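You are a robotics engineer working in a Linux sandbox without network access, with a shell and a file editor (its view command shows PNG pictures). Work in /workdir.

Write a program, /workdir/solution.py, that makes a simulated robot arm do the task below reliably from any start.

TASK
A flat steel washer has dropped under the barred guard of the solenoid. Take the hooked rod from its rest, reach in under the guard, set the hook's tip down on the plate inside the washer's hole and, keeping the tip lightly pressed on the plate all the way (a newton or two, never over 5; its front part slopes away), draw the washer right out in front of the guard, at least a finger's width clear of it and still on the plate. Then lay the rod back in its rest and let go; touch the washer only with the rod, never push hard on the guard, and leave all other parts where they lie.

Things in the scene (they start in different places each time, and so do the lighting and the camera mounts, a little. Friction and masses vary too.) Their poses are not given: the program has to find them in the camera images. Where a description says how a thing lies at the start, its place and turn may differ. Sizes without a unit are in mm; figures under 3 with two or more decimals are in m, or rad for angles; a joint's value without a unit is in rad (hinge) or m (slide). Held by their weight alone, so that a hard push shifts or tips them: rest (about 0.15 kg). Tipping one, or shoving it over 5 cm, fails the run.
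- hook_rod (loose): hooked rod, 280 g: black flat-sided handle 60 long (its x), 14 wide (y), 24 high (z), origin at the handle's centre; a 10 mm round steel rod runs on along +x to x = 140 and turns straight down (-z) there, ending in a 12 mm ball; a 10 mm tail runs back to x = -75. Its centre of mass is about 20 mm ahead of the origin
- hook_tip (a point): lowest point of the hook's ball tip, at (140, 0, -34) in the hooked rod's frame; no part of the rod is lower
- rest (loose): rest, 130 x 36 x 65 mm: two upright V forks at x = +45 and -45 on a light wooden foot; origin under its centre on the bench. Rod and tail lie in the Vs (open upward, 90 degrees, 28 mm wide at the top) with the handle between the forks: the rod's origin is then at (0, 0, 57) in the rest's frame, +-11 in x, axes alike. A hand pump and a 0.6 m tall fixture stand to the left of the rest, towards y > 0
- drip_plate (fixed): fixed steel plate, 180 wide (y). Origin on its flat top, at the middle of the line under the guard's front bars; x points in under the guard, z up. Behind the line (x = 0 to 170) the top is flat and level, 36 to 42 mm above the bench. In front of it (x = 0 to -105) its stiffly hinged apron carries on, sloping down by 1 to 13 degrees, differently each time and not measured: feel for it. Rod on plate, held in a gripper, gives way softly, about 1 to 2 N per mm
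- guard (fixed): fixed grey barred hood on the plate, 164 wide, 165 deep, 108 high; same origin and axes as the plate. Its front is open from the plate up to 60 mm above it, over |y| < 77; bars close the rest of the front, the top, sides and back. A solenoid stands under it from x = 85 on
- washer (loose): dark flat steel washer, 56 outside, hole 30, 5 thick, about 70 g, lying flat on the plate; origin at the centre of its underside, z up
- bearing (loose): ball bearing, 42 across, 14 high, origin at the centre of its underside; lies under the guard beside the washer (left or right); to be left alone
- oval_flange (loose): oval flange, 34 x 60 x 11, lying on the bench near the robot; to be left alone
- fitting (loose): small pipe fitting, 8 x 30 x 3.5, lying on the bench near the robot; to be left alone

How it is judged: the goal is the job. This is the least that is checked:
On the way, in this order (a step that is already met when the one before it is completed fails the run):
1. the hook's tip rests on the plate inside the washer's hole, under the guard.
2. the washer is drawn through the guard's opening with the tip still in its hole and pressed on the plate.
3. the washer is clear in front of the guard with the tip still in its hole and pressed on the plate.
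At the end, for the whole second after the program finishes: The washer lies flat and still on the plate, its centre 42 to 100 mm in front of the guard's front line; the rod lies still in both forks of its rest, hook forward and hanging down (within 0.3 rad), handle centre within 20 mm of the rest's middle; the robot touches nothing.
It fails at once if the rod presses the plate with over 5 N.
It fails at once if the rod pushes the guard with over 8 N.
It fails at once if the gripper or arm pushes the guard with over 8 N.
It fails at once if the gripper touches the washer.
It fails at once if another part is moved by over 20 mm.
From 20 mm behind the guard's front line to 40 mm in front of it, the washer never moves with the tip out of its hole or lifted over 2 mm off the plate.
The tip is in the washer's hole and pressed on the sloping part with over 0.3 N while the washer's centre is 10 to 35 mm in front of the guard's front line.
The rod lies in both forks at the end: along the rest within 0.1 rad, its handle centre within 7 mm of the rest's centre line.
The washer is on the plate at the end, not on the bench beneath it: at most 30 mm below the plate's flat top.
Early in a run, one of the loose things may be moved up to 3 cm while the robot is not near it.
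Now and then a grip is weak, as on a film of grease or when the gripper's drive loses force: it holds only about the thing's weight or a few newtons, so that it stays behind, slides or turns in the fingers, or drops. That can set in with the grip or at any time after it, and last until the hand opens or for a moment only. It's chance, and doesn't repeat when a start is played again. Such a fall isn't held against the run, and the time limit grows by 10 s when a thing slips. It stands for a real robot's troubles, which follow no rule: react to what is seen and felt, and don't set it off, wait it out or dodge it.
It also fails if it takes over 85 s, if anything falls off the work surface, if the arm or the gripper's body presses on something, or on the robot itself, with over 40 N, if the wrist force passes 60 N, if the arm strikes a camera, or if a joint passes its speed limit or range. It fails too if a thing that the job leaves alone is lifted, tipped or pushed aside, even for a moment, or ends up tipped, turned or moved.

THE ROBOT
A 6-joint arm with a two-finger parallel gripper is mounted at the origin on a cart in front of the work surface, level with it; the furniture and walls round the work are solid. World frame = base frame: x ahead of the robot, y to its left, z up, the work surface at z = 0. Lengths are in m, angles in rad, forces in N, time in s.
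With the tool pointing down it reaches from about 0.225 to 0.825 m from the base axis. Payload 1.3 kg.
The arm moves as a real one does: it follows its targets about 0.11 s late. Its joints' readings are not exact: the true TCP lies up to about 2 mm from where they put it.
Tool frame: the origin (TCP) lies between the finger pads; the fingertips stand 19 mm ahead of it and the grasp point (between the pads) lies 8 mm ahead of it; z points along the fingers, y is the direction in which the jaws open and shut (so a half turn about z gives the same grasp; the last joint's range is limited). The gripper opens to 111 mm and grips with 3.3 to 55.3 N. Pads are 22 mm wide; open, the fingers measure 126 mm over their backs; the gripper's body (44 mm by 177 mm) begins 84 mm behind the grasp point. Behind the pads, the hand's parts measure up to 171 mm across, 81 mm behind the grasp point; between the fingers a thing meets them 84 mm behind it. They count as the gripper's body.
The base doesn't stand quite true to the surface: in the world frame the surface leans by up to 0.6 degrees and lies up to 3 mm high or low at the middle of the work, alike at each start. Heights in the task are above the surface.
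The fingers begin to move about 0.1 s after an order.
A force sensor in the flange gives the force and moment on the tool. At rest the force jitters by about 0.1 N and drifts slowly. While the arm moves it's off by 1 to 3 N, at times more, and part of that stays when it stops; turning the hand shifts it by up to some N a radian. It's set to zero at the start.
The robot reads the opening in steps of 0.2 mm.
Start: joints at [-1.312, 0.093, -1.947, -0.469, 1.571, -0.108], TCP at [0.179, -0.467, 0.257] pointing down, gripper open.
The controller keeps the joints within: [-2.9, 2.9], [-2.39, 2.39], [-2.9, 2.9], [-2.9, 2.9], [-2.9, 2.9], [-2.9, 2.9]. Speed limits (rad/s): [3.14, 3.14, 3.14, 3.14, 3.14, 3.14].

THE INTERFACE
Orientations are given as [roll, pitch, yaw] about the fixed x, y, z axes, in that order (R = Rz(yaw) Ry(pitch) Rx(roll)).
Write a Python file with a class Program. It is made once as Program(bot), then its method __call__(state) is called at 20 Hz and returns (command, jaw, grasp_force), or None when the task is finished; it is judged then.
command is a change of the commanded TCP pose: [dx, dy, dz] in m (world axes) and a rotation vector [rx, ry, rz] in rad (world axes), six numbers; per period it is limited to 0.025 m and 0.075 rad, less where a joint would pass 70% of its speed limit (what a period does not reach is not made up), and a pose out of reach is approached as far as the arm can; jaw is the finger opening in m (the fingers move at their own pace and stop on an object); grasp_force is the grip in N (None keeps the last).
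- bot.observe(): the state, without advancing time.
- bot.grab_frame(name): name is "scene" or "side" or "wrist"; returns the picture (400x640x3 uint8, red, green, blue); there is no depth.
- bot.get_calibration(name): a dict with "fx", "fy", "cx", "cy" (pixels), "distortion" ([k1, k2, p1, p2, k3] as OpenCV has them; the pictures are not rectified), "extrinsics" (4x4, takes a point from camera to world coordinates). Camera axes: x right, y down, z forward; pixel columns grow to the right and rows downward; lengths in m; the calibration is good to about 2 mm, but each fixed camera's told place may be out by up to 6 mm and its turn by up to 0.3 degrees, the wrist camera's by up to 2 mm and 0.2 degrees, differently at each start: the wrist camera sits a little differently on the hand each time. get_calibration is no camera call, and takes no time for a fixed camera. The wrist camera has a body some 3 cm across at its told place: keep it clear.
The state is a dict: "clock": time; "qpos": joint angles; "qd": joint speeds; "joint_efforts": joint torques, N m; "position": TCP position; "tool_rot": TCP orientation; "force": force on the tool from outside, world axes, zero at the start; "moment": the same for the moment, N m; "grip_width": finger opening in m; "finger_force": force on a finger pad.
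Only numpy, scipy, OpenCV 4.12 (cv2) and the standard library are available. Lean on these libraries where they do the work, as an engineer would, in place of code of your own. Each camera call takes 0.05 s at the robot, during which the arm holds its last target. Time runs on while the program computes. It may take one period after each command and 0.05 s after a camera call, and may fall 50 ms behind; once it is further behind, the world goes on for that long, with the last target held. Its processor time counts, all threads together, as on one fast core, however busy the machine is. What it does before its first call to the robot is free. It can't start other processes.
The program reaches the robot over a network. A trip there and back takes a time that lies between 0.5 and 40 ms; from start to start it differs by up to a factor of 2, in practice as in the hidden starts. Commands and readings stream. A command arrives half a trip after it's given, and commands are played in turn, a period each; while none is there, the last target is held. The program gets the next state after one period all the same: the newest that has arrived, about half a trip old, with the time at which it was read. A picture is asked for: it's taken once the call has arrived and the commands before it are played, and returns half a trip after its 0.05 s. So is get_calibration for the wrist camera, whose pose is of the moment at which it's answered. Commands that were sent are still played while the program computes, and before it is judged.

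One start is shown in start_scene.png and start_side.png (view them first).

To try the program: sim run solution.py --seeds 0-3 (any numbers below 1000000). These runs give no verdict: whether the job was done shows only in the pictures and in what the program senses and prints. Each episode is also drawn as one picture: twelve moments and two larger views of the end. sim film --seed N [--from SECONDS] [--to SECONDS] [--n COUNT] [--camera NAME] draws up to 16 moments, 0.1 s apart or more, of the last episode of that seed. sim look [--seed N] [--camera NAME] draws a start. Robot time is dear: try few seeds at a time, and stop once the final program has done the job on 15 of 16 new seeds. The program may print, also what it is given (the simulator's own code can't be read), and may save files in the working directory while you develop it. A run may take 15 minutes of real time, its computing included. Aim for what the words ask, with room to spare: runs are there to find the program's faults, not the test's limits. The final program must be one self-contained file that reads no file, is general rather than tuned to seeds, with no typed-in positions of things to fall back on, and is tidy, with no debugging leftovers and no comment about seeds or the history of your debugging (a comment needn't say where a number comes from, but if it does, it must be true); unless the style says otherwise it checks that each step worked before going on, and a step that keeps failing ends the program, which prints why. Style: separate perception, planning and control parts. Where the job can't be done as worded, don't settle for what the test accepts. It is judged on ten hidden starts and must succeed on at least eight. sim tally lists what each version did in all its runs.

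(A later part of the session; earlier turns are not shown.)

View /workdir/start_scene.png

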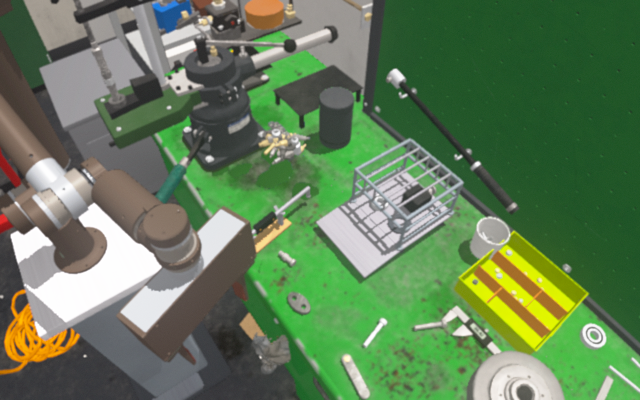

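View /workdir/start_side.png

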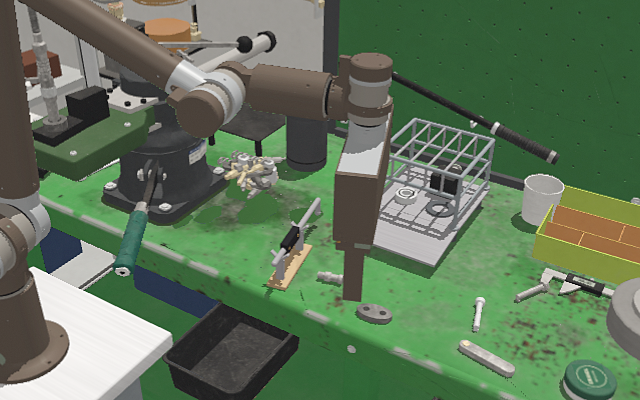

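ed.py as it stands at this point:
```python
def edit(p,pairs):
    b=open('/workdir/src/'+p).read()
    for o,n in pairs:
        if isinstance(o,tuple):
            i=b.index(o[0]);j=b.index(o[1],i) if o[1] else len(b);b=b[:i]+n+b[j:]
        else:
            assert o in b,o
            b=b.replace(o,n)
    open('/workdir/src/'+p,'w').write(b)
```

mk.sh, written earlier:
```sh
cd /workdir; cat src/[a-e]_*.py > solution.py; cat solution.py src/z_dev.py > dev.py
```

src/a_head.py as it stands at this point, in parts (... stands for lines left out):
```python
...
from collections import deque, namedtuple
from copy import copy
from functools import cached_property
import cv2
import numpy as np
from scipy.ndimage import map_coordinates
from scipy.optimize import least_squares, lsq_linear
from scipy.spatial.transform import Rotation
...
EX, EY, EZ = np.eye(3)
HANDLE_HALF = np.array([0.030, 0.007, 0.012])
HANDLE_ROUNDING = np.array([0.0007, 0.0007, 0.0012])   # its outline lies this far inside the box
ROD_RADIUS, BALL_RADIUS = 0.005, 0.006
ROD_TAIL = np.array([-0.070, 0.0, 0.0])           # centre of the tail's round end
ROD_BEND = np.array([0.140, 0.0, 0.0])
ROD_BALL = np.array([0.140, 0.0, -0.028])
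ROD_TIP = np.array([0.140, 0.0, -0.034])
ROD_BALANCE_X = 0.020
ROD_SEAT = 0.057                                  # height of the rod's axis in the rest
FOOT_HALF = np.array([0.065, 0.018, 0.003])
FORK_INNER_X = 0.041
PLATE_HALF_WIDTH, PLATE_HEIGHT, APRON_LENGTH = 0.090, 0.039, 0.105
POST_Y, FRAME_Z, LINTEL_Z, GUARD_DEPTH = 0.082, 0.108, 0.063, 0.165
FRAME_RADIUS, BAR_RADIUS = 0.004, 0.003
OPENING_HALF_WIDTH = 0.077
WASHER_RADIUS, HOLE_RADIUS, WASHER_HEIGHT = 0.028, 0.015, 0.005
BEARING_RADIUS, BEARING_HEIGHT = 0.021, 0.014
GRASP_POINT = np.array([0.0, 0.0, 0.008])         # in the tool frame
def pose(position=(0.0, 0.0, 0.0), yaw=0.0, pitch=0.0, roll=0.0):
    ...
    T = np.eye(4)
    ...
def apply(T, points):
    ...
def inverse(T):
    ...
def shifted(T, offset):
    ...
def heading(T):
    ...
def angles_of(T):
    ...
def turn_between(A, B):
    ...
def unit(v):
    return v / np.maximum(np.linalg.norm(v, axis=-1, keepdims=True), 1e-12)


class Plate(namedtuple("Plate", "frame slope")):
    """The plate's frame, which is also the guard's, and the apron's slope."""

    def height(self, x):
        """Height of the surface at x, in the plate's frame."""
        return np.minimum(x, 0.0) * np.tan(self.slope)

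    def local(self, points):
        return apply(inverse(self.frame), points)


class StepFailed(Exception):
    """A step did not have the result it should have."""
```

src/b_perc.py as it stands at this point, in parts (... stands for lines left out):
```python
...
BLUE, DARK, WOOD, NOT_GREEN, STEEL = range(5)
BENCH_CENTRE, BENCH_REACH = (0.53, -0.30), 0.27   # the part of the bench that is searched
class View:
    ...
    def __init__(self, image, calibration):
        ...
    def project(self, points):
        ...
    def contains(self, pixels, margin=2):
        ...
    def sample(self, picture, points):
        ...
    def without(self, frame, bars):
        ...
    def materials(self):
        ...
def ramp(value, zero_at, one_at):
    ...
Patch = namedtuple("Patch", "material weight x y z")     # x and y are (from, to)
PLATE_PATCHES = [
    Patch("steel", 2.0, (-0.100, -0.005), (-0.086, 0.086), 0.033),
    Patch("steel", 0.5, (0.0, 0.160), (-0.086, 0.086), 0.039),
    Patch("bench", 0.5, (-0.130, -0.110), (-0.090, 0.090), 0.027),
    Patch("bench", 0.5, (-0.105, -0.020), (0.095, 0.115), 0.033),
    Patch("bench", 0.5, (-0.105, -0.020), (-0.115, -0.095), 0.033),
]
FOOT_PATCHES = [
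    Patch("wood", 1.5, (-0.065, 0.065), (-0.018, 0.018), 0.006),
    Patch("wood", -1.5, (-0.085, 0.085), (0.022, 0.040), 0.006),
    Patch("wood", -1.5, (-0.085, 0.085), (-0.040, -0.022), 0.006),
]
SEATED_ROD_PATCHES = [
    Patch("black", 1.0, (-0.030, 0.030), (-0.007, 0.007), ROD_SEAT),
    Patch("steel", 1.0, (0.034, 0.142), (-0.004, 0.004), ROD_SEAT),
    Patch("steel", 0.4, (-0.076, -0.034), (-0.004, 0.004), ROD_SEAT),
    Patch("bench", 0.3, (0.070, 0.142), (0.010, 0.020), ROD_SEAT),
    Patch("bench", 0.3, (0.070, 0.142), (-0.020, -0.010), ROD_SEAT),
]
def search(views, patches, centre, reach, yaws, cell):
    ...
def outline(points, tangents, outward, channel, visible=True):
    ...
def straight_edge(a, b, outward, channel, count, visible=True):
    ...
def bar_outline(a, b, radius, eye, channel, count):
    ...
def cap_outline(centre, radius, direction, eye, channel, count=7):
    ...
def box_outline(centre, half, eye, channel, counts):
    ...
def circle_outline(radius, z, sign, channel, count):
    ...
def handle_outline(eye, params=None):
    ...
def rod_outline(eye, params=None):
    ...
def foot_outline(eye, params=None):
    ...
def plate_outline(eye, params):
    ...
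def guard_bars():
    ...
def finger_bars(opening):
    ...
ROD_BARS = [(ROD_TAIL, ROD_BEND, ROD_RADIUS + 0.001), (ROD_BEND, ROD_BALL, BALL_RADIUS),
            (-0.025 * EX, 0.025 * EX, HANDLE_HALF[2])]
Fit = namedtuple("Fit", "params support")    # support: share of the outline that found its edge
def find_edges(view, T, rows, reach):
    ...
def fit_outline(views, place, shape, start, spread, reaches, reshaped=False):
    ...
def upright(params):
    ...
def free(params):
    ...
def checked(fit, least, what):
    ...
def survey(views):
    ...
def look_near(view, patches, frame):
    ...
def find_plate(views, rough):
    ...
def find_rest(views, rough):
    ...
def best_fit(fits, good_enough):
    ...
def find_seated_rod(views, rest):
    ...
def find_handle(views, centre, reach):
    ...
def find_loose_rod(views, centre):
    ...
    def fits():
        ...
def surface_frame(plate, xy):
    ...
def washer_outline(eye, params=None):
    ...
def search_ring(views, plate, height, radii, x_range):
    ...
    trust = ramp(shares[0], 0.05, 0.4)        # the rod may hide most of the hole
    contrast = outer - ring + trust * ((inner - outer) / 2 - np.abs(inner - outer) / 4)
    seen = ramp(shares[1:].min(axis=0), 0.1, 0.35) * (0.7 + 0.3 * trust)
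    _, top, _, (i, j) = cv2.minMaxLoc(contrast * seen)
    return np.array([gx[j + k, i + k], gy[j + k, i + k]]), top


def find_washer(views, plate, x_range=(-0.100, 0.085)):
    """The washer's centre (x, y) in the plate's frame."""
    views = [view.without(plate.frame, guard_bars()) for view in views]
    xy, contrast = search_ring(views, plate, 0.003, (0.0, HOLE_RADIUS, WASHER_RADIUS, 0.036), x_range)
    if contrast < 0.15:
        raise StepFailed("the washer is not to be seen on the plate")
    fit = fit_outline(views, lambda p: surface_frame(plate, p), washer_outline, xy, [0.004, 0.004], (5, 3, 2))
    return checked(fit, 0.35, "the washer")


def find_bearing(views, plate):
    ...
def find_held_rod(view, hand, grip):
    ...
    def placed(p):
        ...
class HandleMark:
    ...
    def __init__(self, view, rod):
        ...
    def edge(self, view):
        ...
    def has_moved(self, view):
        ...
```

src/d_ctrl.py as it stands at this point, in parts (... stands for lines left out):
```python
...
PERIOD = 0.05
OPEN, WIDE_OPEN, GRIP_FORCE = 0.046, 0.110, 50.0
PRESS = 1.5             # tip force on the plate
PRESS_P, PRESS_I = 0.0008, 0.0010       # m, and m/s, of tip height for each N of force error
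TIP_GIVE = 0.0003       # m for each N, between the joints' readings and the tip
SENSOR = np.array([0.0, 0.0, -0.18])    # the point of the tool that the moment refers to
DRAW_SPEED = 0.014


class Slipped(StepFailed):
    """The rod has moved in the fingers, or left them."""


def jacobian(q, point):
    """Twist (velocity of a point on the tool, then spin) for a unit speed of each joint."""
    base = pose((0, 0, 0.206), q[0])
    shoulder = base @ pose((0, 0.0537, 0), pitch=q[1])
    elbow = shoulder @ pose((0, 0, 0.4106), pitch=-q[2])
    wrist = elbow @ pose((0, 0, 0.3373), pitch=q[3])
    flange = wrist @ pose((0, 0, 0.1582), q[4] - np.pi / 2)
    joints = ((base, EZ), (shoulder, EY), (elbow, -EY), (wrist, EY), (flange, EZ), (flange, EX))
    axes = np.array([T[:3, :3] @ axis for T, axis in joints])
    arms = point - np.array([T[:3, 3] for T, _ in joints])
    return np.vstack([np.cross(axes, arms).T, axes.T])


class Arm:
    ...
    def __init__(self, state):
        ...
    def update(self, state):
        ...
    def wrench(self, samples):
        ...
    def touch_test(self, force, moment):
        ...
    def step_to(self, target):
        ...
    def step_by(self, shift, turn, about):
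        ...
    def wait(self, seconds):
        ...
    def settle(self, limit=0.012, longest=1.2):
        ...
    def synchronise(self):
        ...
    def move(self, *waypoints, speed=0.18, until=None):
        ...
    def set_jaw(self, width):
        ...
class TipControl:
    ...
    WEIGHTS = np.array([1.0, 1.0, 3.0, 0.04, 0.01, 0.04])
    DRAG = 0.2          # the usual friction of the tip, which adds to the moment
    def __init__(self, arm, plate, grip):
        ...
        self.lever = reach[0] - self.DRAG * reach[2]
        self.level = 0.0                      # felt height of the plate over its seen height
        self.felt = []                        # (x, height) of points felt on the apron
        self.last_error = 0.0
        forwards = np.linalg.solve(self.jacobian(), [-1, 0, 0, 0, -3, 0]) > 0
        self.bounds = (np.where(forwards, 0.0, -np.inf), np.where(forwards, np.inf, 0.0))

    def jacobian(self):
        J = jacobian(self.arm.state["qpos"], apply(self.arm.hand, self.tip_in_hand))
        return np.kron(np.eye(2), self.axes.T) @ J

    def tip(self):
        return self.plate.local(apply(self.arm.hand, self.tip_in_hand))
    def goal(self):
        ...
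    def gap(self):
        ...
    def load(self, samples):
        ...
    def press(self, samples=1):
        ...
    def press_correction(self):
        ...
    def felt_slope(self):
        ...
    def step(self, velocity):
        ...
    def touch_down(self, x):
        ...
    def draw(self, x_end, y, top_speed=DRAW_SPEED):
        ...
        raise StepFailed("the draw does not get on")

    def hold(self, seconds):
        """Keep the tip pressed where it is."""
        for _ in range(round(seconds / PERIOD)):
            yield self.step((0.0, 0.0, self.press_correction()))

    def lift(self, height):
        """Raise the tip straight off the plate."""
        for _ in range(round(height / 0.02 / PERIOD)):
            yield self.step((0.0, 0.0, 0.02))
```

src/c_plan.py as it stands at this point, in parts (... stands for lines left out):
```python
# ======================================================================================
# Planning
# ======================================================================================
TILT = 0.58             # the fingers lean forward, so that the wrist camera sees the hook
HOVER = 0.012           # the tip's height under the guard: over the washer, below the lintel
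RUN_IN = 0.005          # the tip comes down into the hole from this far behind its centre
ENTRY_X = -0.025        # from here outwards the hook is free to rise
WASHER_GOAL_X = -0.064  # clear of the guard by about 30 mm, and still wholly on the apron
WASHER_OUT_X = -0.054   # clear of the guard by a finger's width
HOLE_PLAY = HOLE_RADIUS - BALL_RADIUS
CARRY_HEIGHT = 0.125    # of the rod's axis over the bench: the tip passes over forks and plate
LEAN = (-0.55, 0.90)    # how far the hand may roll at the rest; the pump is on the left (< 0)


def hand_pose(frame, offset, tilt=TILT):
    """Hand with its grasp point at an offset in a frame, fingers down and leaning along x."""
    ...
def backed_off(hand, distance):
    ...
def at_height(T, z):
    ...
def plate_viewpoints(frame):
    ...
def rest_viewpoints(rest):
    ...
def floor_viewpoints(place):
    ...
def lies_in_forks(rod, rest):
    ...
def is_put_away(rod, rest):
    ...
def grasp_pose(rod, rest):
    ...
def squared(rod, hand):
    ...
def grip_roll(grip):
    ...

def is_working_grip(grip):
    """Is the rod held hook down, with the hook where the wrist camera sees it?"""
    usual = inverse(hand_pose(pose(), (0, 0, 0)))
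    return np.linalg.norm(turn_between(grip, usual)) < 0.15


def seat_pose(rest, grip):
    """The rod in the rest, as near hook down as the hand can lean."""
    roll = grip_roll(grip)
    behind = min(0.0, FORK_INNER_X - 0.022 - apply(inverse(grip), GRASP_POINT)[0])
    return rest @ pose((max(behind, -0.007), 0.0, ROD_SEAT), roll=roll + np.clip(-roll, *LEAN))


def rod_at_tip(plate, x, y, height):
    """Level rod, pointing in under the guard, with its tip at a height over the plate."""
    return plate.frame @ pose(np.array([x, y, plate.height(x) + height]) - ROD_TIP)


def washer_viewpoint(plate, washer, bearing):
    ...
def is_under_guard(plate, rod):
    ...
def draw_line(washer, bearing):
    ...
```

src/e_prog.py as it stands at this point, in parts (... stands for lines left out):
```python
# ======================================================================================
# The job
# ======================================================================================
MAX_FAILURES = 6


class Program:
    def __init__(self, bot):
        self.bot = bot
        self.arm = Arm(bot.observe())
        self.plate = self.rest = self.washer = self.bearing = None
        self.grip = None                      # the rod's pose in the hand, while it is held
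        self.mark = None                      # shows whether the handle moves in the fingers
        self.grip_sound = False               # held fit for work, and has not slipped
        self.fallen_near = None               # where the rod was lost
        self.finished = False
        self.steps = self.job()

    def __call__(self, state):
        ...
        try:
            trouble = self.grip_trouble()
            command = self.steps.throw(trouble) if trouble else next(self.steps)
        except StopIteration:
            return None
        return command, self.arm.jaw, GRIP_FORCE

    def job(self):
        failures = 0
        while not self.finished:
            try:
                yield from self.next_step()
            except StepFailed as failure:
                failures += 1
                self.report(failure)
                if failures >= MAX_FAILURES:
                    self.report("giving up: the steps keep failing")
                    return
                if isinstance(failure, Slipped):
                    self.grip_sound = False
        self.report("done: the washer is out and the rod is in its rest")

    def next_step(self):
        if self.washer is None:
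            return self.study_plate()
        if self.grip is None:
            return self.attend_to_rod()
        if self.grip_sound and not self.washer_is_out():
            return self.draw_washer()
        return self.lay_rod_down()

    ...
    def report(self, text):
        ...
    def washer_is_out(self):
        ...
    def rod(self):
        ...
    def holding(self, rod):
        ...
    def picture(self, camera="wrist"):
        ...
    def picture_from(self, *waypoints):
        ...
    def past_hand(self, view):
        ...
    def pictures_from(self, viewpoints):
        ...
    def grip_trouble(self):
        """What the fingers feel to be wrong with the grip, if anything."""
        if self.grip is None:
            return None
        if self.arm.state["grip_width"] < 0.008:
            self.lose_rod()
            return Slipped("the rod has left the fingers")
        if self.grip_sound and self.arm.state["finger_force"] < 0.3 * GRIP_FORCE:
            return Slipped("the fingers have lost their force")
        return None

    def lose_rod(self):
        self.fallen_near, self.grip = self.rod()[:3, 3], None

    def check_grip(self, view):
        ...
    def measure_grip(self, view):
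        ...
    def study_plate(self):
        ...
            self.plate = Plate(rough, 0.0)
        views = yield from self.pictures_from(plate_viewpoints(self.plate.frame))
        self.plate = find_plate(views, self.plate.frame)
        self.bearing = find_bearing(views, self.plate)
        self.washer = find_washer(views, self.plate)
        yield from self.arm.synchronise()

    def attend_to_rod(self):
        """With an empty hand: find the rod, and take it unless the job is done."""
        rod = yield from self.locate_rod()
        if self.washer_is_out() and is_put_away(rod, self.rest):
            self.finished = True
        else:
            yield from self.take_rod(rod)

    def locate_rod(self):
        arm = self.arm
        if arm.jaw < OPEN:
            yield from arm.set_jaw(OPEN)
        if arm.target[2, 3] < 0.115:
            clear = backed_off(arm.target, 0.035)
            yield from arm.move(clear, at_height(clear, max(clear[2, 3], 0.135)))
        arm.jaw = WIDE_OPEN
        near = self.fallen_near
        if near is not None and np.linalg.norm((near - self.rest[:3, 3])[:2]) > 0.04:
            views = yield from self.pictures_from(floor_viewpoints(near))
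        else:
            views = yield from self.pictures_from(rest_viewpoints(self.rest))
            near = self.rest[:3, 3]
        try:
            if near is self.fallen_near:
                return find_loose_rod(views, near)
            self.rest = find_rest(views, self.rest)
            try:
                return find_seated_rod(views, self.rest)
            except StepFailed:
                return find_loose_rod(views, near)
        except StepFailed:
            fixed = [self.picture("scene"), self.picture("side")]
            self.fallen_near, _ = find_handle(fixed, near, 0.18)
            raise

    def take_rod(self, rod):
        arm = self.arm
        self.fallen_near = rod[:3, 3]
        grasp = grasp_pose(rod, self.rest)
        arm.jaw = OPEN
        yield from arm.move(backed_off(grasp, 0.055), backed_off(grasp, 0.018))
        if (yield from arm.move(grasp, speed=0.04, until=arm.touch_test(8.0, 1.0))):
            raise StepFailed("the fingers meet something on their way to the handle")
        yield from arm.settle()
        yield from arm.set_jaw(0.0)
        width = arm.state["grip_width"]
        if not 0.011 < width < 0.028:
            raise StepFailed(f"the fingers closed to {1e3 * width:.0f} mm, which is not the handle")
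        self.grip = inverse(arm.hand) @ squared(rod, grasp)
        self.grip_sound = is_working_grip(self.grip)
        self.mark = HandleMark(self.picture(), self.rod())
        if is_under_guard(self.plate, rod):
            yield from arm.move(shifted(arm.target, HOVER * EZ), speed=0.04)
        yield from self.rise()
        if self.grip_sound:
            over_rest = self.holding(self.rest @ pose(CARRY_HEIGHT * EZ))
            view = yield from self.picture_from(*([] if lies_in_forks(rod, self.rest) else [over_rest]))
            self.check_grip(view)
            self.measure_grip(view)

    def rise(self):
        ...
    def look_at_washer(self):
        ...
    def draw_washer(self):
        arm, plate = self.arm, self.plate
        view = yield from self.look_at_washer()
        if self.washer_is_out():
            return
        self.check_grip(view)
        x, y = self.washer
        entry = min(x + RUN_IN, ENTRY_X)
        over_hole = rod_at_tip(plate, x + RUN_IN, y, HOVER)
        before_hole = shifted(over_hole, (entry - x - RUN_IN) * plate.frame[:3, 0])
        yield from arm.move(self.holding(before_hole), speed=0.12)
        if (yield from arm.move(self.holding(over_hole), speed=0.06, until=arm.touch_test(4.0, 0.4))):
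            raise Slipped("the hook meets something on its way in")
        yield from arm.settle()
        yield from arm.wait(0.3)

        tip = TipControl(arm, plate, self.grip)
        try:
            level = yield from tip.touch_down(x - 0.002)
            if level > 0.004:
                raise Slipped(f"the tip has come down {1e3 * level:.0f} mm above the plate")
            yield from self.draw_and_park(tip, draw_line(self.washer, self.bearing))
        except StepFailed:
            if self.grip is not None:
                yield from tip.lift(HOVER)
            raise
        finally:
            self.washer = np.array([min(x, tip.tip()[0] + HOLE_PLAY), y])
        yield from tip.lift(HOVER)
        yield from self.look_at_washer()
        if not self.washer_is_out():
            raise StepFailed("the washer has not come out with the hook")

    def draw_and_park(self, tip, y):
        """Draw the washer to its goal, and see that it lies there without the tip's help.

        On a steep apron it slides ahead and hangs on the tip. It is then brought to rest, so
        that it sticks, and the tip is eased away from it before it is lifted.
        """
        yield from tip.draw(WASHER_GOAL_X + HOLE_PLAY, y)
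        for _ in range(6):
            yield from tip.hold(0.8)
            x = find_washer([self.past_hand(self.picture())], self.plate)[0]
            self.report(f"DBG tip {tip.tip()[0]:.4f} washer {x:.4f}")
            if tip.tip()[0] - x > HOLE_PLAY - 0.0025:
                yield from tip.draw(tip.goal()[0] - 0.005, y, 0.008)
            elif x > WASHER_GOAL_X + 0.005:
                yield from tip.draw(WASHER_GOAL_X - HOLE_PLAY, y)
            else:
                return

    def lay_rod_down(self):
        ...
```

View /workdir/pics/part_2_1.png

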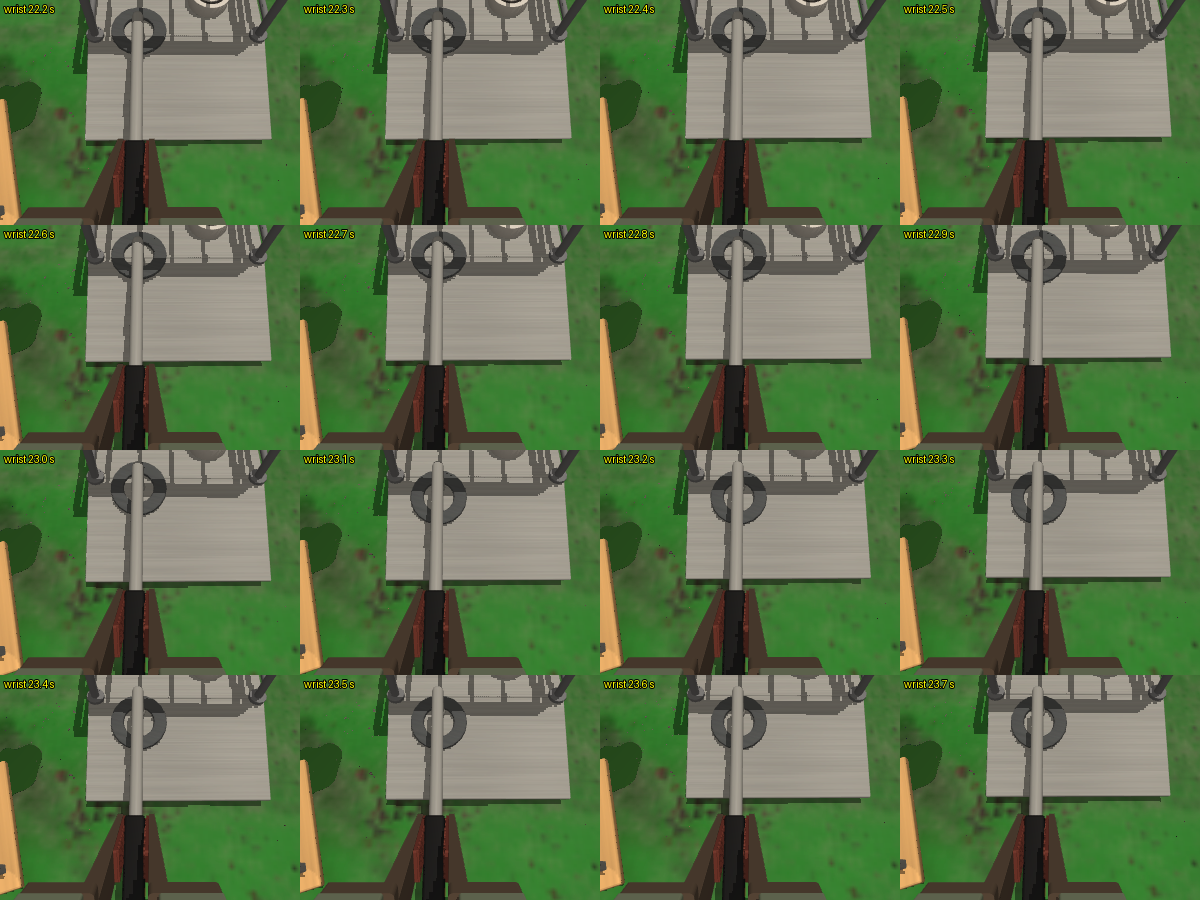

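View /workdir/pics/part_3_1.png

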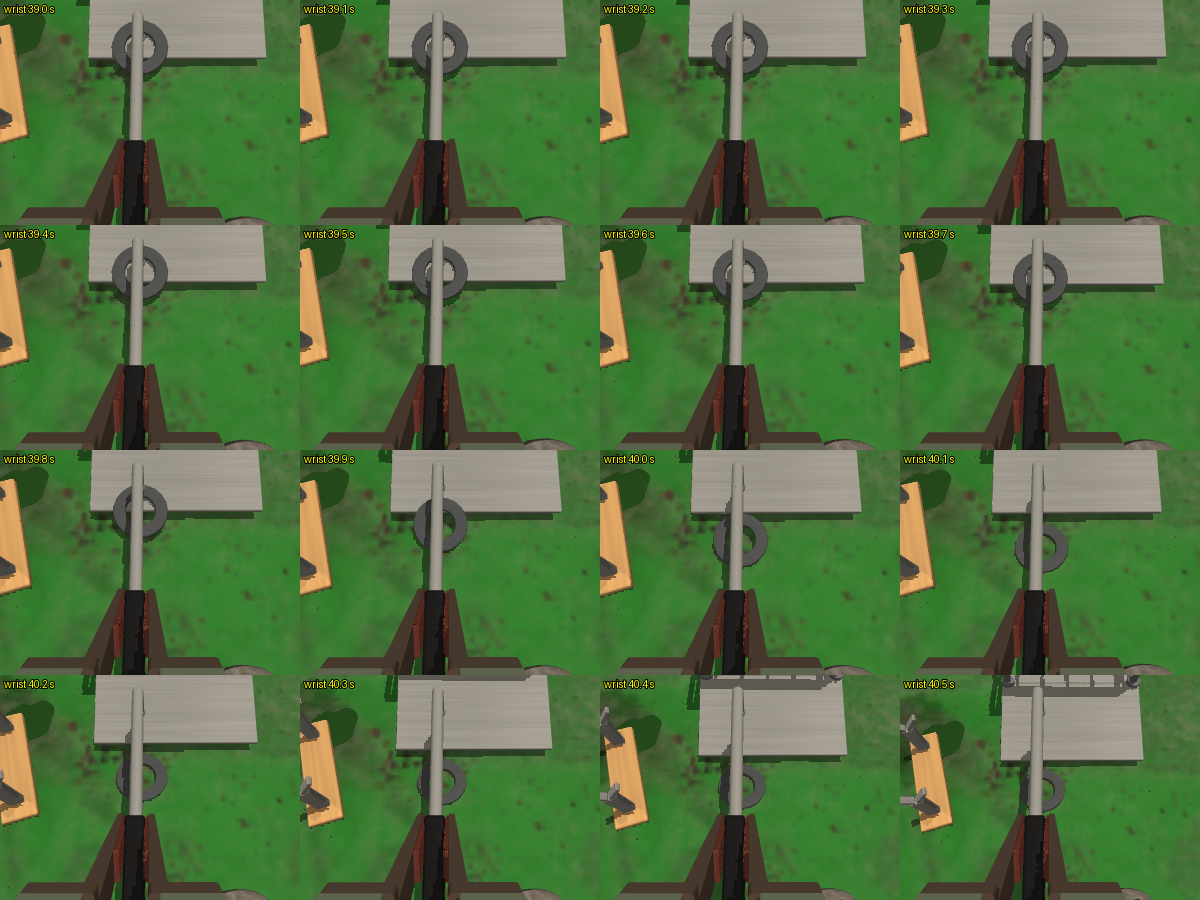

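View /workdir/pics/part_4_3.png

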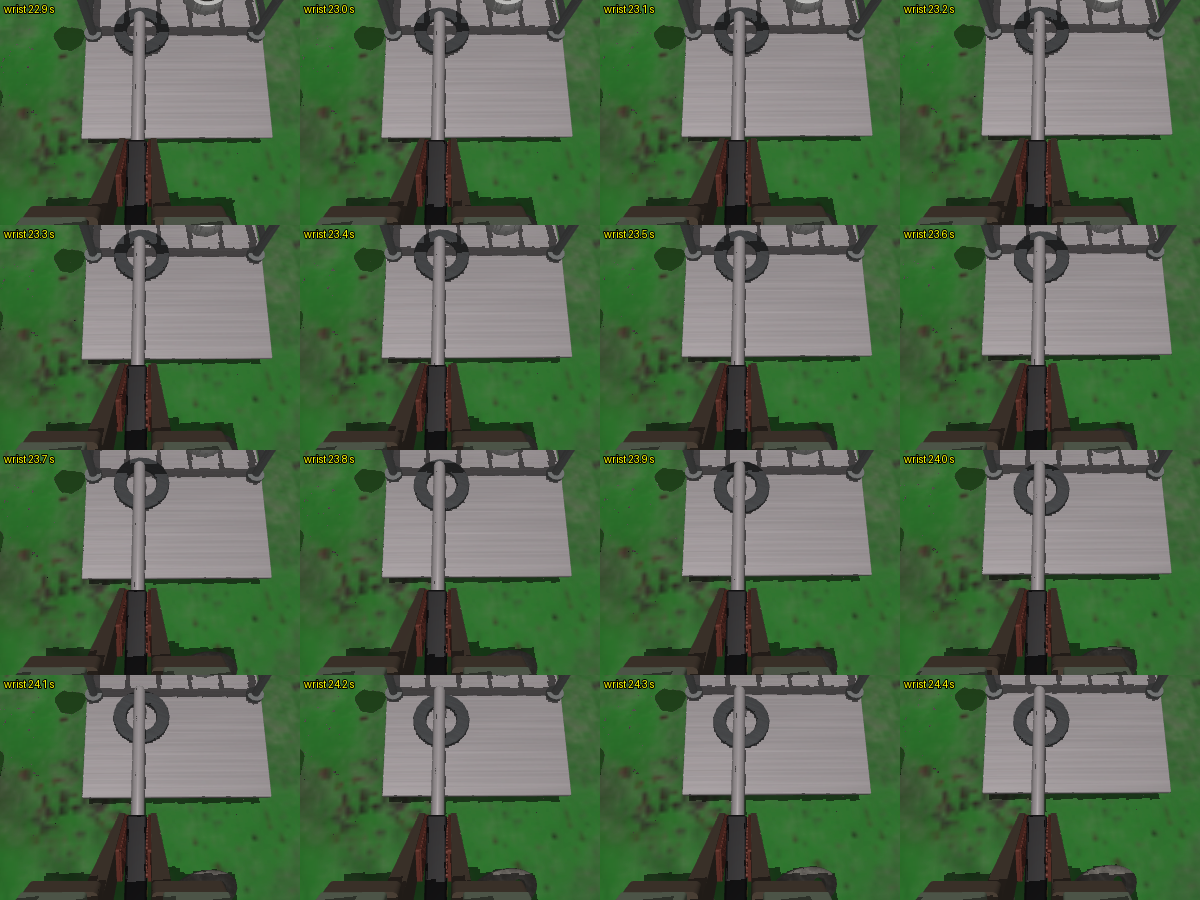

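```bash
cd /workdir; cat dev.py > exp.py; cat >> exp.py <<'E'
class Program(Program):
    def draw_and_park(s,tip,y):
        def look(tag):
            x=find_washer([s.past_hand(s.picture())],s.plate); s.report(f'{tag} tip {tip.tip()[:2]*1e3} washer {x*1e3} press {tip.press(2):.2f}')
        def go(dx,dy,v,lift=0):
            n=int(np.hypot(dx,dy)/v/PERIOD)
            for i in range(n): yield tip.step((dx/n/PERIOD,dy/n/PERIOD,tip.press_correction()+.217*dx/n/PERIOD))
        yield from tip.draw(-.045,y)
        yield from tip.hold(10); look('dwell10')
        yield from go(-.004,0,.04); yield from tip.hold(.6); look('fast away')
        yield from tip.hold(1.5)
        yield from go(-.002,0,.0005); yield from tip.hold(.3); look('slow away')
        tip.bounds=(np.full(6,-np.inf),np.full(6,np.inf))
        yield from go(.006,0,.004); yield from tip.hold(2); look('pushed up')
        yield from go(-.004,0,.01); yield from tip.hold(1); look('away')
        yield from go(.005,0,.004); yield from tip.hold(.2)
        yield from go(-.004,0,.04); yield from tip.hold(1); look('up+quick away')
        yield from go(0,-.035,.01); yield from tip.hold(2); look('side')
        yield from go(-.004,0,.01); yield from tip.hold(1); look('away')
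        yield from go(0,-.035,.01); yield from tip.hold(1); yield from s.arm.wait(4); look('side still')
        yield from go(-.004,0,.01); yield from tip.hold(1); look('away')
        s.finished=True; raise StepFailed('end')
E
sim run exp.py --seeds 1-1
```

```text
seed 1: ran (69.33 s, 0.33 s of it while the program computed)
  peaks (forces smoothed over 0.04 s; joint_speed as a share of its limit): {'wrist_N': 4.05, 'joint_speed': 0.19}
  printed:
     35.3 s  dwell10 tip [-45.4037  36.7962] washer [-54.1027  37.4386] press 1.50
     36.1 s  fast away tip [-49.1388  37.298 ] washer [-58.0491  37.7663] press 1.52
     42.0 s  slow away tip [-51.3171  36.8252] washer [-60.2538  37.6886] press 1.32
     45.7 s  pushed up tip [-45.2439  37.1364] washer [-54.0282  37.6268] press 1.41
     47.2 s  away tip [-49.4719  36.6163] washer [-58.1974  37.6187] press 1.23
     49.9 s  up+quick away tip [-48.4975  36.9173] washer [-57.2348  37.5418] press 1.61
     55.5 s  side tip [-48.3551   1.2417] washer [-54.503    7.9611] press 2.24
     57.1 s  away tip [-52.9267   1.9059] washer [-60.2608   7.3768] press 1.21
     65.7 s  side still tip [-52.542  -33.9241] washer [-58.9766 -27.7471] press 1.93
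     67.2 s  away tip [-57.616  -33.6437] washer [-64.9503 -28.3693] press 1.45
     68.0 s  end
     68.0 s  done: the washer is out and the rod is in its rest
    /workdir/d/r_2078100.pkl
    plate [ 0.6097 -0.3307  0.036 ] 0.03 0.235 rest [ 0.481  -0.1588  0.0031] 0.34
    ['bearing [ 0.0435 -0.0345]', 'washer [0.0461 0.0374]', 'washer [0.0444 0.0369]', 'bearing [ 0.0435 -0.0345]', 'washer [-0.0541  0.0374]']
    ['e_fr 0.01', 'held_rod True dtip [ 0.8  0.6 -0.7] dh [ 0.6  1.  -1.7]', 'e_fr 0.01', 'e_fr 0.01']
    support [0.94, 0.67, 0.74, 0.89, 0.89, 0.57, 0.7, 0.69, 0.63, 0.66, 0.67, 0.72, 0.66, 0.73, 0.62, 0.74]
    press 1.33..2.94 max 3.17  Fz mean 2.15 level -0.1 slope 0.2264276752090622
seed 1 drawn, picture: /workdir/pics/film_15_1.png
1 run
```

```bash
cd /workdir; python3 - <<'E'
from ed import edit
edit('a_head.py',[('''    """A step did not have the result it should have."""
''','''    """A step did not have the result it should have."""


class Slipped(StepFailed):
    """The rod has moved in the fingers, or left them."""


class Impossible(Exception):
    """The job cannot be done, however often it is tried."""
''')])
edit('b_perc.py',[("def find_washer(views, plate, x_range=(-0.100, 0.085)):","def find_washer(views, plate):"),("0.036), x_range)","0.036), (-0.1, 0.085))")])
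edit('d_ctrl.py',[(("class Slipped","def jacobian"),""),
(("    def lift(self, height):",None),'''    def lift(self):
        """Raise the tip to hover height, square to the surface so as not to nudge the washer."""
        grade = self.felt_slope() if self.goal()[0] < 0 else 0.0
        for _ in range(round(HOVER / 0.02 / PERIOD)):
            yield self.step((-0.02 * grade, 0.0, 0.02))


''')])
edit('c_plan.py',[
("HOLE_PLAY =","APRON_END_X = -0.077    # further out, the washer overhangs the apron's edge\nHOLE_PLAY ="),
("HOVER = 0.012 ","MAX_TILT = 0.80         # any more, and the wrist comes near the bench\nHOVER = 0.012 "),
(("def seat_pose","def rod_at_tip"),'''def seat_pose(rest, grip, lift=0.0):
    """The held rod in the rest, or above it, as near level and hook down as the hand can lean."""
    roll = grip_roll(grip)
    droop = max(0.0, np.arcsin(grip[2, 0]) - MAX_TILT)
    setback = np.clip(FORK_INNER_X - 0.022 - apply(inverse(grip), GRASP_POINT)[0], -0.007, 0.0)
    on_front_fork = rest @ pose((FORK_INNER_X + setback, 0.0, ROD_SEAT + lift), pitch=droop)
    return on_front_fork @ pose(-FORK_INNER_X * EX, roll=roll + np.clip(-roll, *LEAN))


def is_over_rest(rod, rest):
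    return np.linalg.norm((rod - rest)[:2, 3]) < 0.03


'''),
])
edit('e_prog.py',[
(("    def job(self):","    def next_step"),'''    def job(self):
        failures = 0
        while not self.finished:
            try:
                yield from self.next_step()
            except Impossible as reason:
                self.report(f"giving up: {reason}")
                return
            except StepFailed as failure:
                self.report(failure)
                failures += 1
                if failures >= MAX_FAILURES:
                    self.report("giving up: the steps keep failing")
                    return
                if isinstance(failure, Slipped):
                    self.grip_sound = False
        self.report("done: the washer lies clear of the guard and the rod is in its rest")

'''),
(("    def attend_to_rod","    def take_rod"),'''    def attend_to_rod(self):
        """With an empty hand: find the rod, and take it unless the job is seen to be done."""
        rod = yield from self.locate_rod()
        if self.washer_is_out() and is_put_away(rod, self.rest):
            views = yield from self.pictures_from(plate_viewpoints(self.plate.frame)[1:])
            self.washer = find_washer(views, self.plate)
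            self.finished = self.washer_is_out()
        else:
            yield from self.take_rod(rod)

    def locate_rod(self):
        arm = self.arm
        if arm.jaw < OPEN:
            yield from arm.set_jaw(OPEN)
        if arm.target[2, 3] < 0.115:
            clear = backed_off(arm.target, 0.035)
            yield from arm.move(clear, at_height(clear, max(clear[2, 3], 0.135)))
        arm.jaw = WIDE_OPEN
        place = self.rest[:3, 3] if self.last_place is None else self.last_place
        try:
            if np.linalg.norm((place - self.rest[:3, 3])[:2]) > 0.04:
                return find_loose_rod((yield from self.pictures_from(floor_viewpoints(place))), place)
            views = yield from self.pictures_from(rest_viewpoints(self.rest))
            self.rest = find_rest(views, self.rest)
            try:
                return find_seated_rod(views, self.rest)
            except StepFailed:
                return find_loose_rod(views, place)
        except StepFailed:
            self.last_place, _ = find_handle([self.picture("scene"), self.picture("side")], place, 0.18)
            raise

'''),
("self.fallen_near = None               # where the rod was lost","self.last_place = None                # where the rod was last seen or held, if not at the rest"),
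("self.fallen_near","self.last_place"),
('''        self.grip = inverse(arm.hand) @ squared''','''        if arm.state["finger_force"] < WEAK_FORCE:
            raise StepFailed("the fingers have closed without force")
        self.grip = inverse(arm.hand) @ squared'''),
("< 0.3 * GRIP_FORCE","< WEAK_FORCE"),
("MAX_FAILURES = 6","MAX_FAILURES = 6\nWEAK_FORCE = 0.3 * GRIP_FORCE"),
("""            over_rest = self.holding(self.rest @ pose(CARRY_HEIGHT * EZ))
            view = yield from self.picture_from(*([] if lies_in_forks(rod, self.rest) else [over_rest]))
""","""            view = yield from self.picture_from()
"""),
(("        tip = TipControl(arm","    def draw_and_park"),'''        tip = TipControl(arm, plate, self.grip)
        try:
            level = yield from tip.touch_down(x - 0.002)
            if level > 0.0035:
                raise Slipped(f"the tip has come down {1e3 * level:.0f} mm above the plate")
            yield from self.draw_and_park(tip, draw_line(self.washer, self.bearing))
        except StepFailed:
            self.washer = np.array([min(self.washer[0], tip.tip()[0] + HOLE_PLAY), y])
            if self.grip is not None:
                yield from arm.wait(0.5)
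                yield from tip.lift()
            raise
        yield from tip.lift()
        yield from self.look_at_washer()
        if not self.washer_is_out():
            raise StepFailed("the washer has not come out with the hook")

'''),
(("        for _ in range(6):\n            yield from tip.hold",None),'''        for _ in range(10):
            seen = []
            for _ in range(2):
                yield from tip.hold(0.4)
                seen.append(find_washer([self.past_hand(self.picture())], self.plate))
            self.washer = seen[1]
            lead = tip.tip()[0] - self.washer[0]
            if np.linalg.norm(seen[1] - seen[0]) > 0.0006:
                continue
            if abs(lead) > HOLE_RADIUS:
                raise StepFailed("the washer has not come out with the hook")
            if lead > HOLE_PLAY - 0.002:
                if self.washer[0] - 0.004 < APRON_END_X - 0.010:
                    break
                yield from tip.draw(tip.goal()[0] - 0.004, y, 0.008)
            elif self.washer[0] > WASHER_GOAL_X + 0.005:
                yield from tip.draw(WASHER_GOAL_X - HOLE_PLAY, y)
            else:
                return
        raise Impossible(f"the washer will not lie still on the {np.degrees(np.arctan(tip.felt_slope())):.0f}"
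                         " degree apron; the tip stays in it so that it does not slide off")

    def lay_rod_down(self):
        arm = self.arm
        height = CARRY_HEIGHT + (0.01 if self.grip_sound else 0.03)
        if not is_over_rest(self.rod(), self.rest):
            yield from self.rise()
            view = yield from self.picture_from(hand_pose(self.rest, (-0.035, -0.085, height)))
            try:
                self.rest = find_rest([self.past_hand(view)], self.rest)
            except StepFailed as failure:
                self.report(f"{failure}; going by where it was last seen")
        view = yield from self.picture_from(self.holding(seat_pose(self.rest, self.grip, height - ROD_SEAT)))
        self.measure_grip(view)
        seat = self.holding(seat_pose(self.rest, self.grip))
        yield from arm.move(shifted(seat, 0.05 * EZ), shifted(seat, 0.014 * EZ), speed=0.13)
        yield from arm.wait(0.2)
        yield from arm.move(seat, speed=0.02, until=arm.touch_test(3.0, 0.25))
        yield from arm.settle()
        self.grip = self.last_place = None
        yield from arm.set_jaw(OPEN)
'''),
("if self.washer[0] - 0.004 < APRON_END_X - 0.010:","if self.washer[0] < APRON_END_X:"),
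])
E
sh mk.sh; cat > inj.py <<'E'
import sys
cond,dur,w=sys.argv[1],float(sys.argv[2]),float(sys.argv[3])
open('exp.py','w').write(open('dev.py').read()+f'''
class Program(Program):
    t0=None
    def __call__(s,st):
        r=super().__call__(st)
        if r is None: return r
        t=st['clock']
        if s.t0 is None and s.grip is not None:
            x,y,z=s.plate.local(apply(s.rod(),ROD_TIP))
            if {cond}: s.t0=t;print('inject',t)
        if s.t0 is not None and t<s.t0+{dur}: return (r[0],{w},r[2])
        return r
''')
E
python3 inj.py "t>10 and y<.12 and z>.03" 0.3 0.02; sim run exp.py --seeds 0-0; python3 inj.py "x<.03 and z<.001 and abs(y)<.06" 0.3 0.018; sim run exp.py --seeds 2-2
```

```text
seed 0: stopped at 105.01 s: out of time (105.01 s, 1.14 s of it while the program computed)
  peaks (forces smoothed over 0.04 s; joint_speed as a share of its limit): {'wrist_N': 7.5, 'joint_speed': 0.48}
  printed:
    inject 11.7167
     11.9 s  the fingers have lost their force
     12.3 s  the rod has left the fingers
     19.9 s  the rod has left the fingers
    /workdir/d/r_1916367.pkl
    plate [ 0.6142 -0.3765  0.0353] -0.25 0.170 rest [ 0.4626 -0.1734  0.0051] 0.26
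    ['bearing [0.0525 0.03  ]', 'washer [ 0.0538 -0.0331]', 'washer [ 0.0546 -0.0335]', 'bearing [0.0525 0.03  ]']
    ['e_fr 0.02', 'held_rod True dtip [ 0.2 -0.9  0.2] dh [ 0.3 -0.7  0.7]', 'e_fr 0.02', 'held_rod False dtip [1.6 1.3 0.8] dh [ 1.1  1.3 -1.6]', 'e_fr 0.04', 'held_rod False dtip [  2.5 -23.5  -1.9] dh [ 3.4 -7.5 -1.9]', 'e_fr 0.11', 'held_rod False dtip [-0.  -0.5 -3.5] dh [ 1.1 -0.5  0.9]', 'e_fr 0.05', 'e_fr 0.01', 'held_rod True dtip [ 0.9 -1.1 -0.4] dh [ 0.8 -1.  -1.1]', 'e_fr 0.01', 'e_fr 0.03']
    support [0.94, 0.71, 0.72, 0.96, 0.93, 0.91, 0.76, 0.84, 0.74, 0.74, 0.78, 0.74, 0.7, 0.71, 0.71, 0.91, 0.76, 0.85, 0.74, 0.74, 0.91, 0.77, 0.83, 0.71]
    press 1.38..1.83 max 1.83  Fz mean 1.49 level 0.7 slope 0.1497937492681256
    /workdir/d/r_1916367.pkl
    plate [ 0.6142 -0.3765  0.0353] -0.25 0.170 rest [ 0.4626 -0.1734  0.0051] 0.26
    ['bearing [0.0525 0.03  ]', 'washer [ 0.0538 -0.0331]', 'washer [ 0.0546 -0.0335]', 'bearing [0.0525 0.03  ]']
    ['e_fr 0.02', 'held_rod True dtip [ 0.2 -0.9  0.2] dh [ 0.3 -0.7  0.7]', 'e_fr 0.02', 'held_rod False dtip [1.6 1.3 0.8] dh [ 1.1  1.3 -1.6]', 'e_fr 0.04', 'held_rod False dtip [  2.5 -23.5  -1.9] dh [ 3.4 -7.5 -1.9]', 'e_fr 0.11', 'held_rod False dtip [-0.  -0.5 -3.5] dh [ 1.1 -0.5  0.9]', 'e_fr 0.05', 'e_fr 0.01', 'held_rod True dtip [ 0.9 -1.1 -0.4] dh [ 0.8 -1.  -1.1]', 'e_fr 0.01', 'e_fr 0.03']
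    support [0.94, 0.71, 0.72, 0.96, 0.93, 0.91, 0.76, 0.84, 0.74, 0.74, 0.78, 0.74, 0.7, 0.71, 0.71, 0.91, 0.76, 0.85, 0.74, 0.74, 0.91, 0.77, 0.83, 0.71]
    press 1.38..1.83 max 1.83  Fz mean 1.50 level 0.7 slope 0.15095552175485258
    /workdir/d/r_1916367.pkl
    plate [ 0.6142 -0.3765  0.0353] -0.25 0.170 rest [ 0.4626 -0.1734  0.0051] 0.26
    ['bearing [0.0525 0.03  ]', 'washer [ 0.0538 -0.0331]', 'washer [ 0.0546 -0.0335]', 'bearing [0.0525 0.03  ]', 'washer [-0.0457 -0.0346]']
    ['e_fr 0.02', 'held_rod True dtip [ 0.2 -0.9  0.2] dh [ 0.3 -0.7  0.7]', 'e_fr 0.02', 'held_rod False dtip [1.6 1.3 0.8] dh [ 1.1  1.3 -1.6]', 'e_fr 0.04', 'held_rod False dtip [  2.5 -23.5  -1.9] dh [ 3.4 -7.5 -1.9]', 'e_fr 0.11', 'held_rod False dtip [-0.  -0.5 -3.5] dh [ 1.1 -0.5  0.9]', 'e_fr 0.05', 'e_fr 0.01', 'held_rod True dtip [ 0.9 -1.1 -0.4] dh [ 0.8 -1.  -1.1]', 'e_fr 0.01', 'e_fr 0.03']
    support [0.94, 0.71, 0.72, 0.96, 0.93, 0.91, 0.76, 0.84, 0.74, 0.74, 0.78, 0.74, 0.7, 0.71, 0.71, 0.91, 0.76, 0.85, 0.74, 0.74, 0.91, 0.77, 0.83, 0.71]
    press 1.38..1.83 max 1.83  Fz mean 1.51 level 0.7 slope 0.15029596418914154
    /workdir/d/r_1916367.pkl
    plate [ 0.6142 -0.3765  0.0353] -0.25 0.170 rest [ 0.4626 -0.1734  0.0051] 0.26
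    ['bearing [0.0525 0.03  ]', 'washer [ 0.0538 -0.0331]', 'washer [ 0.0546 -0.0335]', 'bearing [0.0525 0.03  ]', 'washer [-0.0457 -0.0346]']
    ['e_fr 0.02', 'held_rod True dtip [ 0.2 -0.9  0.2] dh [ 0.3 -0.7  0.7]', 'e_fr 0.02', 'held_rod False dtip [1.6 1.3 0.8] dh [ 1.1  1.3 -1.6]', 'e_fr 0.04', 'held_rod False dtip [  2.5 -23.5  -1.9] dh [ 3.4 -7.5 -1.9]', 'e_fr 0.11', 'held_rod False dtip [-0.  -0.5 -3.5] dh [ 1.1 -0.5  0.9]', 'e_fr 0.05', 'e_fr 0.01', 'held_rod True dtip [ 0.9 -1.1 -0.4] dh [ 0.8 -1.  -1.1]', 'e_fr 0.01', 'e_fr 0.03']
    support [0.94, 0.71, 0.72, 0.96, 0.93, 0.91, 0.76, 0.84, 0.74, 0.74, 0.78, 0.74, 0.7, 0.71, 0.71, 0.91, 0.76, 0.85, 0.74, 0.74, 0.91, 0.77, 0.83, 0.71]
    press 1.34..1.83 max 1.83  Fz mean 1.48 level 0.7 slope 0.14965435112915956
    /workdir/d/r_1916367.pkl
    plate [ 0.6142 -0.3765  0.0353] -0.25 0.170 rest [ 0.4626 -0.1734  0.0051] 0.26
    ['bearing [0.0525 0.03  ]', 'washer [ 0.0538 -0.0331]', 'washer [ 0.0546 -0.0335]', 'bearing [0.0525 0.03  ]', 'washer [-0.0457 -0.0346]']
    ['e_fr 0.02', 'held_rod True dtip [ 0.2 -0.9  0.2] dh [ 0.3 -0.7  0.7]', 'e_fr 0.02', 'held_rod False dtip [1.6 1.3 0.8] dh [ 1.1  1.3 -1.6]', 'e_fr 0.04', 'held_rod False dtip [  2.5 -23.5  -1.9] dh [ 3.4 -7.5 -1.9]', 'e_fr 0.11', 'held_rod False dtip [-0.  -0.5 -3.5] dh [ 1.1 -0.5  0.9]', 'e_fr 0.05', 'e_fr 0.01', 'held_rod True dtip [ 0.9 -1.1 -0.4] dh [ 0.8 -1.  -1.1]', 'e_fr 0.01', 'e_fr 0.03']
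    support [0.94, 0.71, 0.72, 0.96, 0.93, 0.91, 0.76, 0.84, 0.74, 0.74, 0.78, 0.74, 0.7, 0.71, 0.71, 0.91, 0.76, 0.85, 0.74, 0.74, 0.91, 0.77, 0.83, 0.71]
    press -0.22..1.83 max 1.83  Fz mean 1.41 level 0.7 slope 0.13441417731881122
    /workdir/d/r_1916367.pkl
    plate [ 0.6142 -0.3765  0.0353] -0.25 0.170 rest [ 0.4626 -0.1734  0.0051] 0.26
    ['bearing [0.0525 0.03  ]', 'washer [ 0.0538 -0.0331]', 'washer [ 0.0546 -0.0335]', 'bearing [0.0525 0.03  ]', 'washer [-0.0457 -0.0346]']
    ['e_fr 0.02', 'held_rod True dtip [ 0.2 -0.9  0.2] dh [ 0.3 -0.7  0.7]', 'e_fr 0.02', 'held_rod False dtip [1.6 1.3 0.8] dh [ 1.1  1.3 -1.6]', 'e_fr 0.04', 'held_rod False dtip [  2.5 -23.5  -1.9] dh [ 3.4 -7.5 -1.9]', 'e_fr 0.11', 'held_rod False dtip [-0.  -0.5 -3.5] dh [ 1.1 -0.5  0.9]', 'e_fr 0.05', 'e_fr 0.01', 'held_rod True dtip [ 0.9 -1.1 -0.4] dh [ 0.8 -1.  -1.1]', 'e_fr 0.01', 'e_fr 0.03']
    support [0.94, 0.71, 0.72, 0.96, 0.93, 0.91, 0.76, 0.84, 0.74, 0.74, 0.78, 0.74, 0.7, 0.71, 0.71, 0.91, 0.76, 0.85, 0.74, 0.74, 0.91, 0.77, 0.83, 0.71]
    press -0.22..1.83 max 1.83  Fz mean 1.41 level 0.7 slope 0.13441417731881122
    /workdir/d/r_1916367.pkl
    plate [ 0.6142 -0.3765  0.0353] -0.25 0.170 rest [ 0.463  -0.1744  0.0051] 0.26
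    ['bearing [0.0525 0.03  ]', 'washer [ 0.0538 -0.0331]', 'washer [ 0.0546 -0.0335]', 'bearing [0.0525 0.03  ]', 'washer [-0.0457 -0.0346]']
    ['e_fr 0.02', 'held_rod True dtip [ 0.2 -0.9  0.2] dh [ 0.3 -0.7  0.7]', 'e_fr 0.02', 'held_rod False dtip [1.6 1.3 0.8] dh [ 1.1  1.3 -1.6]', 'e_fr 0.04', 'held_rod False dtip [  2.5 -23.5  -1.9] dh [ 3.4 -7.5 -1.9]', 'e_fr 0.11', 'held_rod False dtip [-0.  -0.5 -3.5] dh [ 1.1 -0.5  0.9]', 'e_fr 0.05', 'e_fr 0.01', 'held_rod True dtip [ 0.9 -1.1 -0.4] dh [ 0.8 -1.  -1.1]', 'e_fr 0.01', 'e_fr 0.03', 'held_rod True dtip [ 0.2 -0.9 -1.7] dh [ 0.2 -0.8 -1.4]', 'e_fr 0.02']
    support [0.94, 0.71, 0.72, 0.96, 0.93, 0.91, 0.76, 0.84, 0.74, 0.74, 0.78, 0.74, 0.7, 0.71, 0.71, 0.91, 0.76, 0.85, 0.74, 0.74, 0.91, 0.77, 0.83, 0.71]
    press -0.22..1.83 max 1.83  Fz mean 1.41 level 0.7 slope 0.13441417731881122
    /workdir/d/r_1916367.pkl
    plate [ 0.6142 -0.3765  0.0353] -0.25 0.170 rest [ 0.463  -0.1744  0.0051] 0.26
    ['bearing [0.0525 0.03  ]', 'washer [ 0.0538 -0.0331]', 'washer [ 0.0546 -0.0335]', 'bearing [0.0525 0.03  ]', 'washer [-0.0457 -0.0346]']
    ['e_fr 0.02', 'held_rod True dtip [ 0.2 -0.9  0.2] dh [ 0.3 -0.7  0.7]', 'e_fr 0.02', 'held_rod False dtip [1.6 1.3 0.8] dh [ 1.1  1.3 -1.6]', 'e_fr 0.04', 'held_rod False dtip [  2.5 -23.5  -1.9] dh [ 3.4 -7.5 -1.9]', 'e_fr 0.11', 'held_rod False dtip [-0.  -0.5 -3.5] dh [ 1.1 -0.5  0.9]', 'e_fr 0.05', 'e_fr 0.01', 'held_rod True dtip [ 0.9 -1.1 -0.4] dh [ 0.8 -1.  -1.1]', 'e_fr 0.01', 'e_fr 0.03', 'held_rod True dtip [ 0.2 -0.9 -1.7] dh [ 0.2 -0.8 -1.4]', 'e_fr 0.02']
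    support [0.94, 0.71, 0.72, 0.96, 0.93, 0.91, 0.76, 0.84, 0.74, 0.74, 0.78, 0.74, 0.7, 0.71, 0.71, 0.91, 0.76, 0.85, 0.74, 0.74, 0.91, 0.77, 0.83, 0.71]
    press -0.22..1.83 max 1.83  Fz mean 1.41 level 0.7 slope 0.13441417731881122
    /workdir/d/r_1916367.pkl
    plate [ 0.6142 -0.3765  0.0353] -0.25 0.170 rest [ 0.463  -0.1744  0.0051] 0.26
    ['bearing [0.0525 0.03  ]', 'washer [ 0.0538 -0.0331]', 'washer [ 0.0546 -0.0335]', 'bearing [0.0525 0.03  ]', 'washer [-0.0457 -0.0346]']
    ['e_fr 0.02', 'held_rod True dtip [ 0.2 -0.9  0.2] dh [ 0.3 -0.7  0.7]', 'e_fr 0.02', 'held_rod False dtip [1.6 1.3 0.8] dh [ 1.1  1.3 -1.6]', 'e_fr 0.04', 'held_rod False dtip [  2.5 -23.5  -1.9] dh [ 3.4 -7.5 -1.9]', 'e_fr 0.11', 'held_rod False dtip [-0.  -0.5 -3.5] dh [ 1.1 -0.5  0.9]', 'e_fr 0.05', 'e_fr 0.01', 'held_rod True dtip [ 0.9 -1.1 -0.4] dh [ 0.8 -1.  -1.1]', 'e_fr 0.01', 'e_fr 0.03', 'held_rod True dtip [ 0.2 -0.9 -1.7] dh [ 0.2 -0.8 -1.4]', 'e_fr 0.02']
    support [0.94, 0.71, 0.72, 0.96, 0.93, 0.91, 0.76, 0.84, 0.74, 0.74, 0.78, 0.74, 0.7, 0.71, 0.71, 0.91, 0.76, 0.85, 0.74, 0.74, 0.91, 0.77, 0.83, 0.71]
    press -0.22..1.83 max 1.83  Fz mean 1.41 level 0.7 slope 0.13441417731881122
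    /workdir/d/r_1916367.pkl
    plate [ 0.6142 -0.3765  0.0353] -0.25 0.170 rest [ 0.463  -0.1744  0.0051] 0.26
    ['bearing [0.0525 0.03  ]', 'washer [ 0.0538 -0.0331]', 'washer [ 0.0546 -0.0335]', 'bearing [0.0525 0.03  ]', 'washer [-0.0457 -0.0346]']
    ['e_fr 0.02', 'held_rod True dtip [ 0.2 -0.9  0.2] dh [ 0.3 -0.7  0.7]', 'e_fr 0.02', 'held_rod False dtip [1.6 1.3 0.8] dh [ 1.1  1.3 -1.6]', 'e_fr 0.04', 'held_rod False dtip [  2.5 -23.5  -1.9] dh [ 3.4 -7.5 -1.9]', 'e_fr 0.11', 'held_rod False dtip [-0.  -0.5 -3.5] dh [ 1.1 -0.5  0.9]', 'e_fr 0.05', 'e_fr 0.01', 'held_rod True dtip [ 0.9 -1.1 -0.4] dh [ 0.8 -1.  -1.1]', 'e_fr 0.01', 'e_fr 0.03', 'held_rod True dtip [ 0.2 -0.9 -1.7] dh [ 0.2 -0.8 -1.4]', 'e_fr 0.02']
    support [0.94, 0.71, 0.72, 0.96, 0.93, 0.91, 0.76, 0.84, 0.74, 0.74, 0.78, 0.74, 0.7, 0.71, 0.71, 0.91, 0.76, 0.85, 0.74, 0.74, 0.91, 0.77, 0.83, 0.71]
    press -0.22..1.83 max 1.83  Fz mean 1.41 level 0.7 slope 0.13441417731881122
seed 0 drawn, picture: /workdir/pics/film_16_0.png
1 run
seed 2: ran (48.48 s, 0.72 s of it while the program computed)
  peaks (forces smoothed over 0.04 s; joint_speed as a share of its limit): {'wrist_N': 7.21, 'joint_speed': 0.45}
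  printed:
    inject 20.8
     21.0 s  the fingers have lost their force
     21.4 s  the rod has left the fingers
     32.6 s  the fingers closed to 0 mm, which is not the handle
     40.4 s  the rod is not to be seen
     43.6 s  the rod is not to be seen
     46.8 s  the rod is not to be seen
     46.8 s  giving up: the steps keep failing
    /workdir/d/r_1869787.pkl
    plate [ 0.5995 -0.3751  0.0388] -0.23 0.059 rest [ 0.5079 -0.1344  0.0012] 0.14
    ['bearing [0.0465 0.036 ]', 'washer [ 0.0551 -0.0323]', 'washer [ 0.0562 -0.0325]', 'bearing [0.048 0.036]']
    ['e_fr 0.01', 'held_rod True dtip [ 0.4 -0.8  0. ] dh [ 0.3 -0.2 -0.1]', 'e_fr 0.01', 'e_fr 0.01']
    support [0.98, 0.73, 0.72, 0.78, 0.76, 0.78, 0.51, 0.48, 0.39, 0.44, 0.81, 0.68, 0.6, 0.42, 0.37, 0.55, 0.55, 0.78, 0.62, 0.42, 0.66, 0.66, 0.91, 0.8]
    press 1.50..1.91 max 1.91  Fz mean 1.70 level -0.5 slope None
seed 2 drawn, picture: /workdir/pics/film_17_2.png
1 run
```

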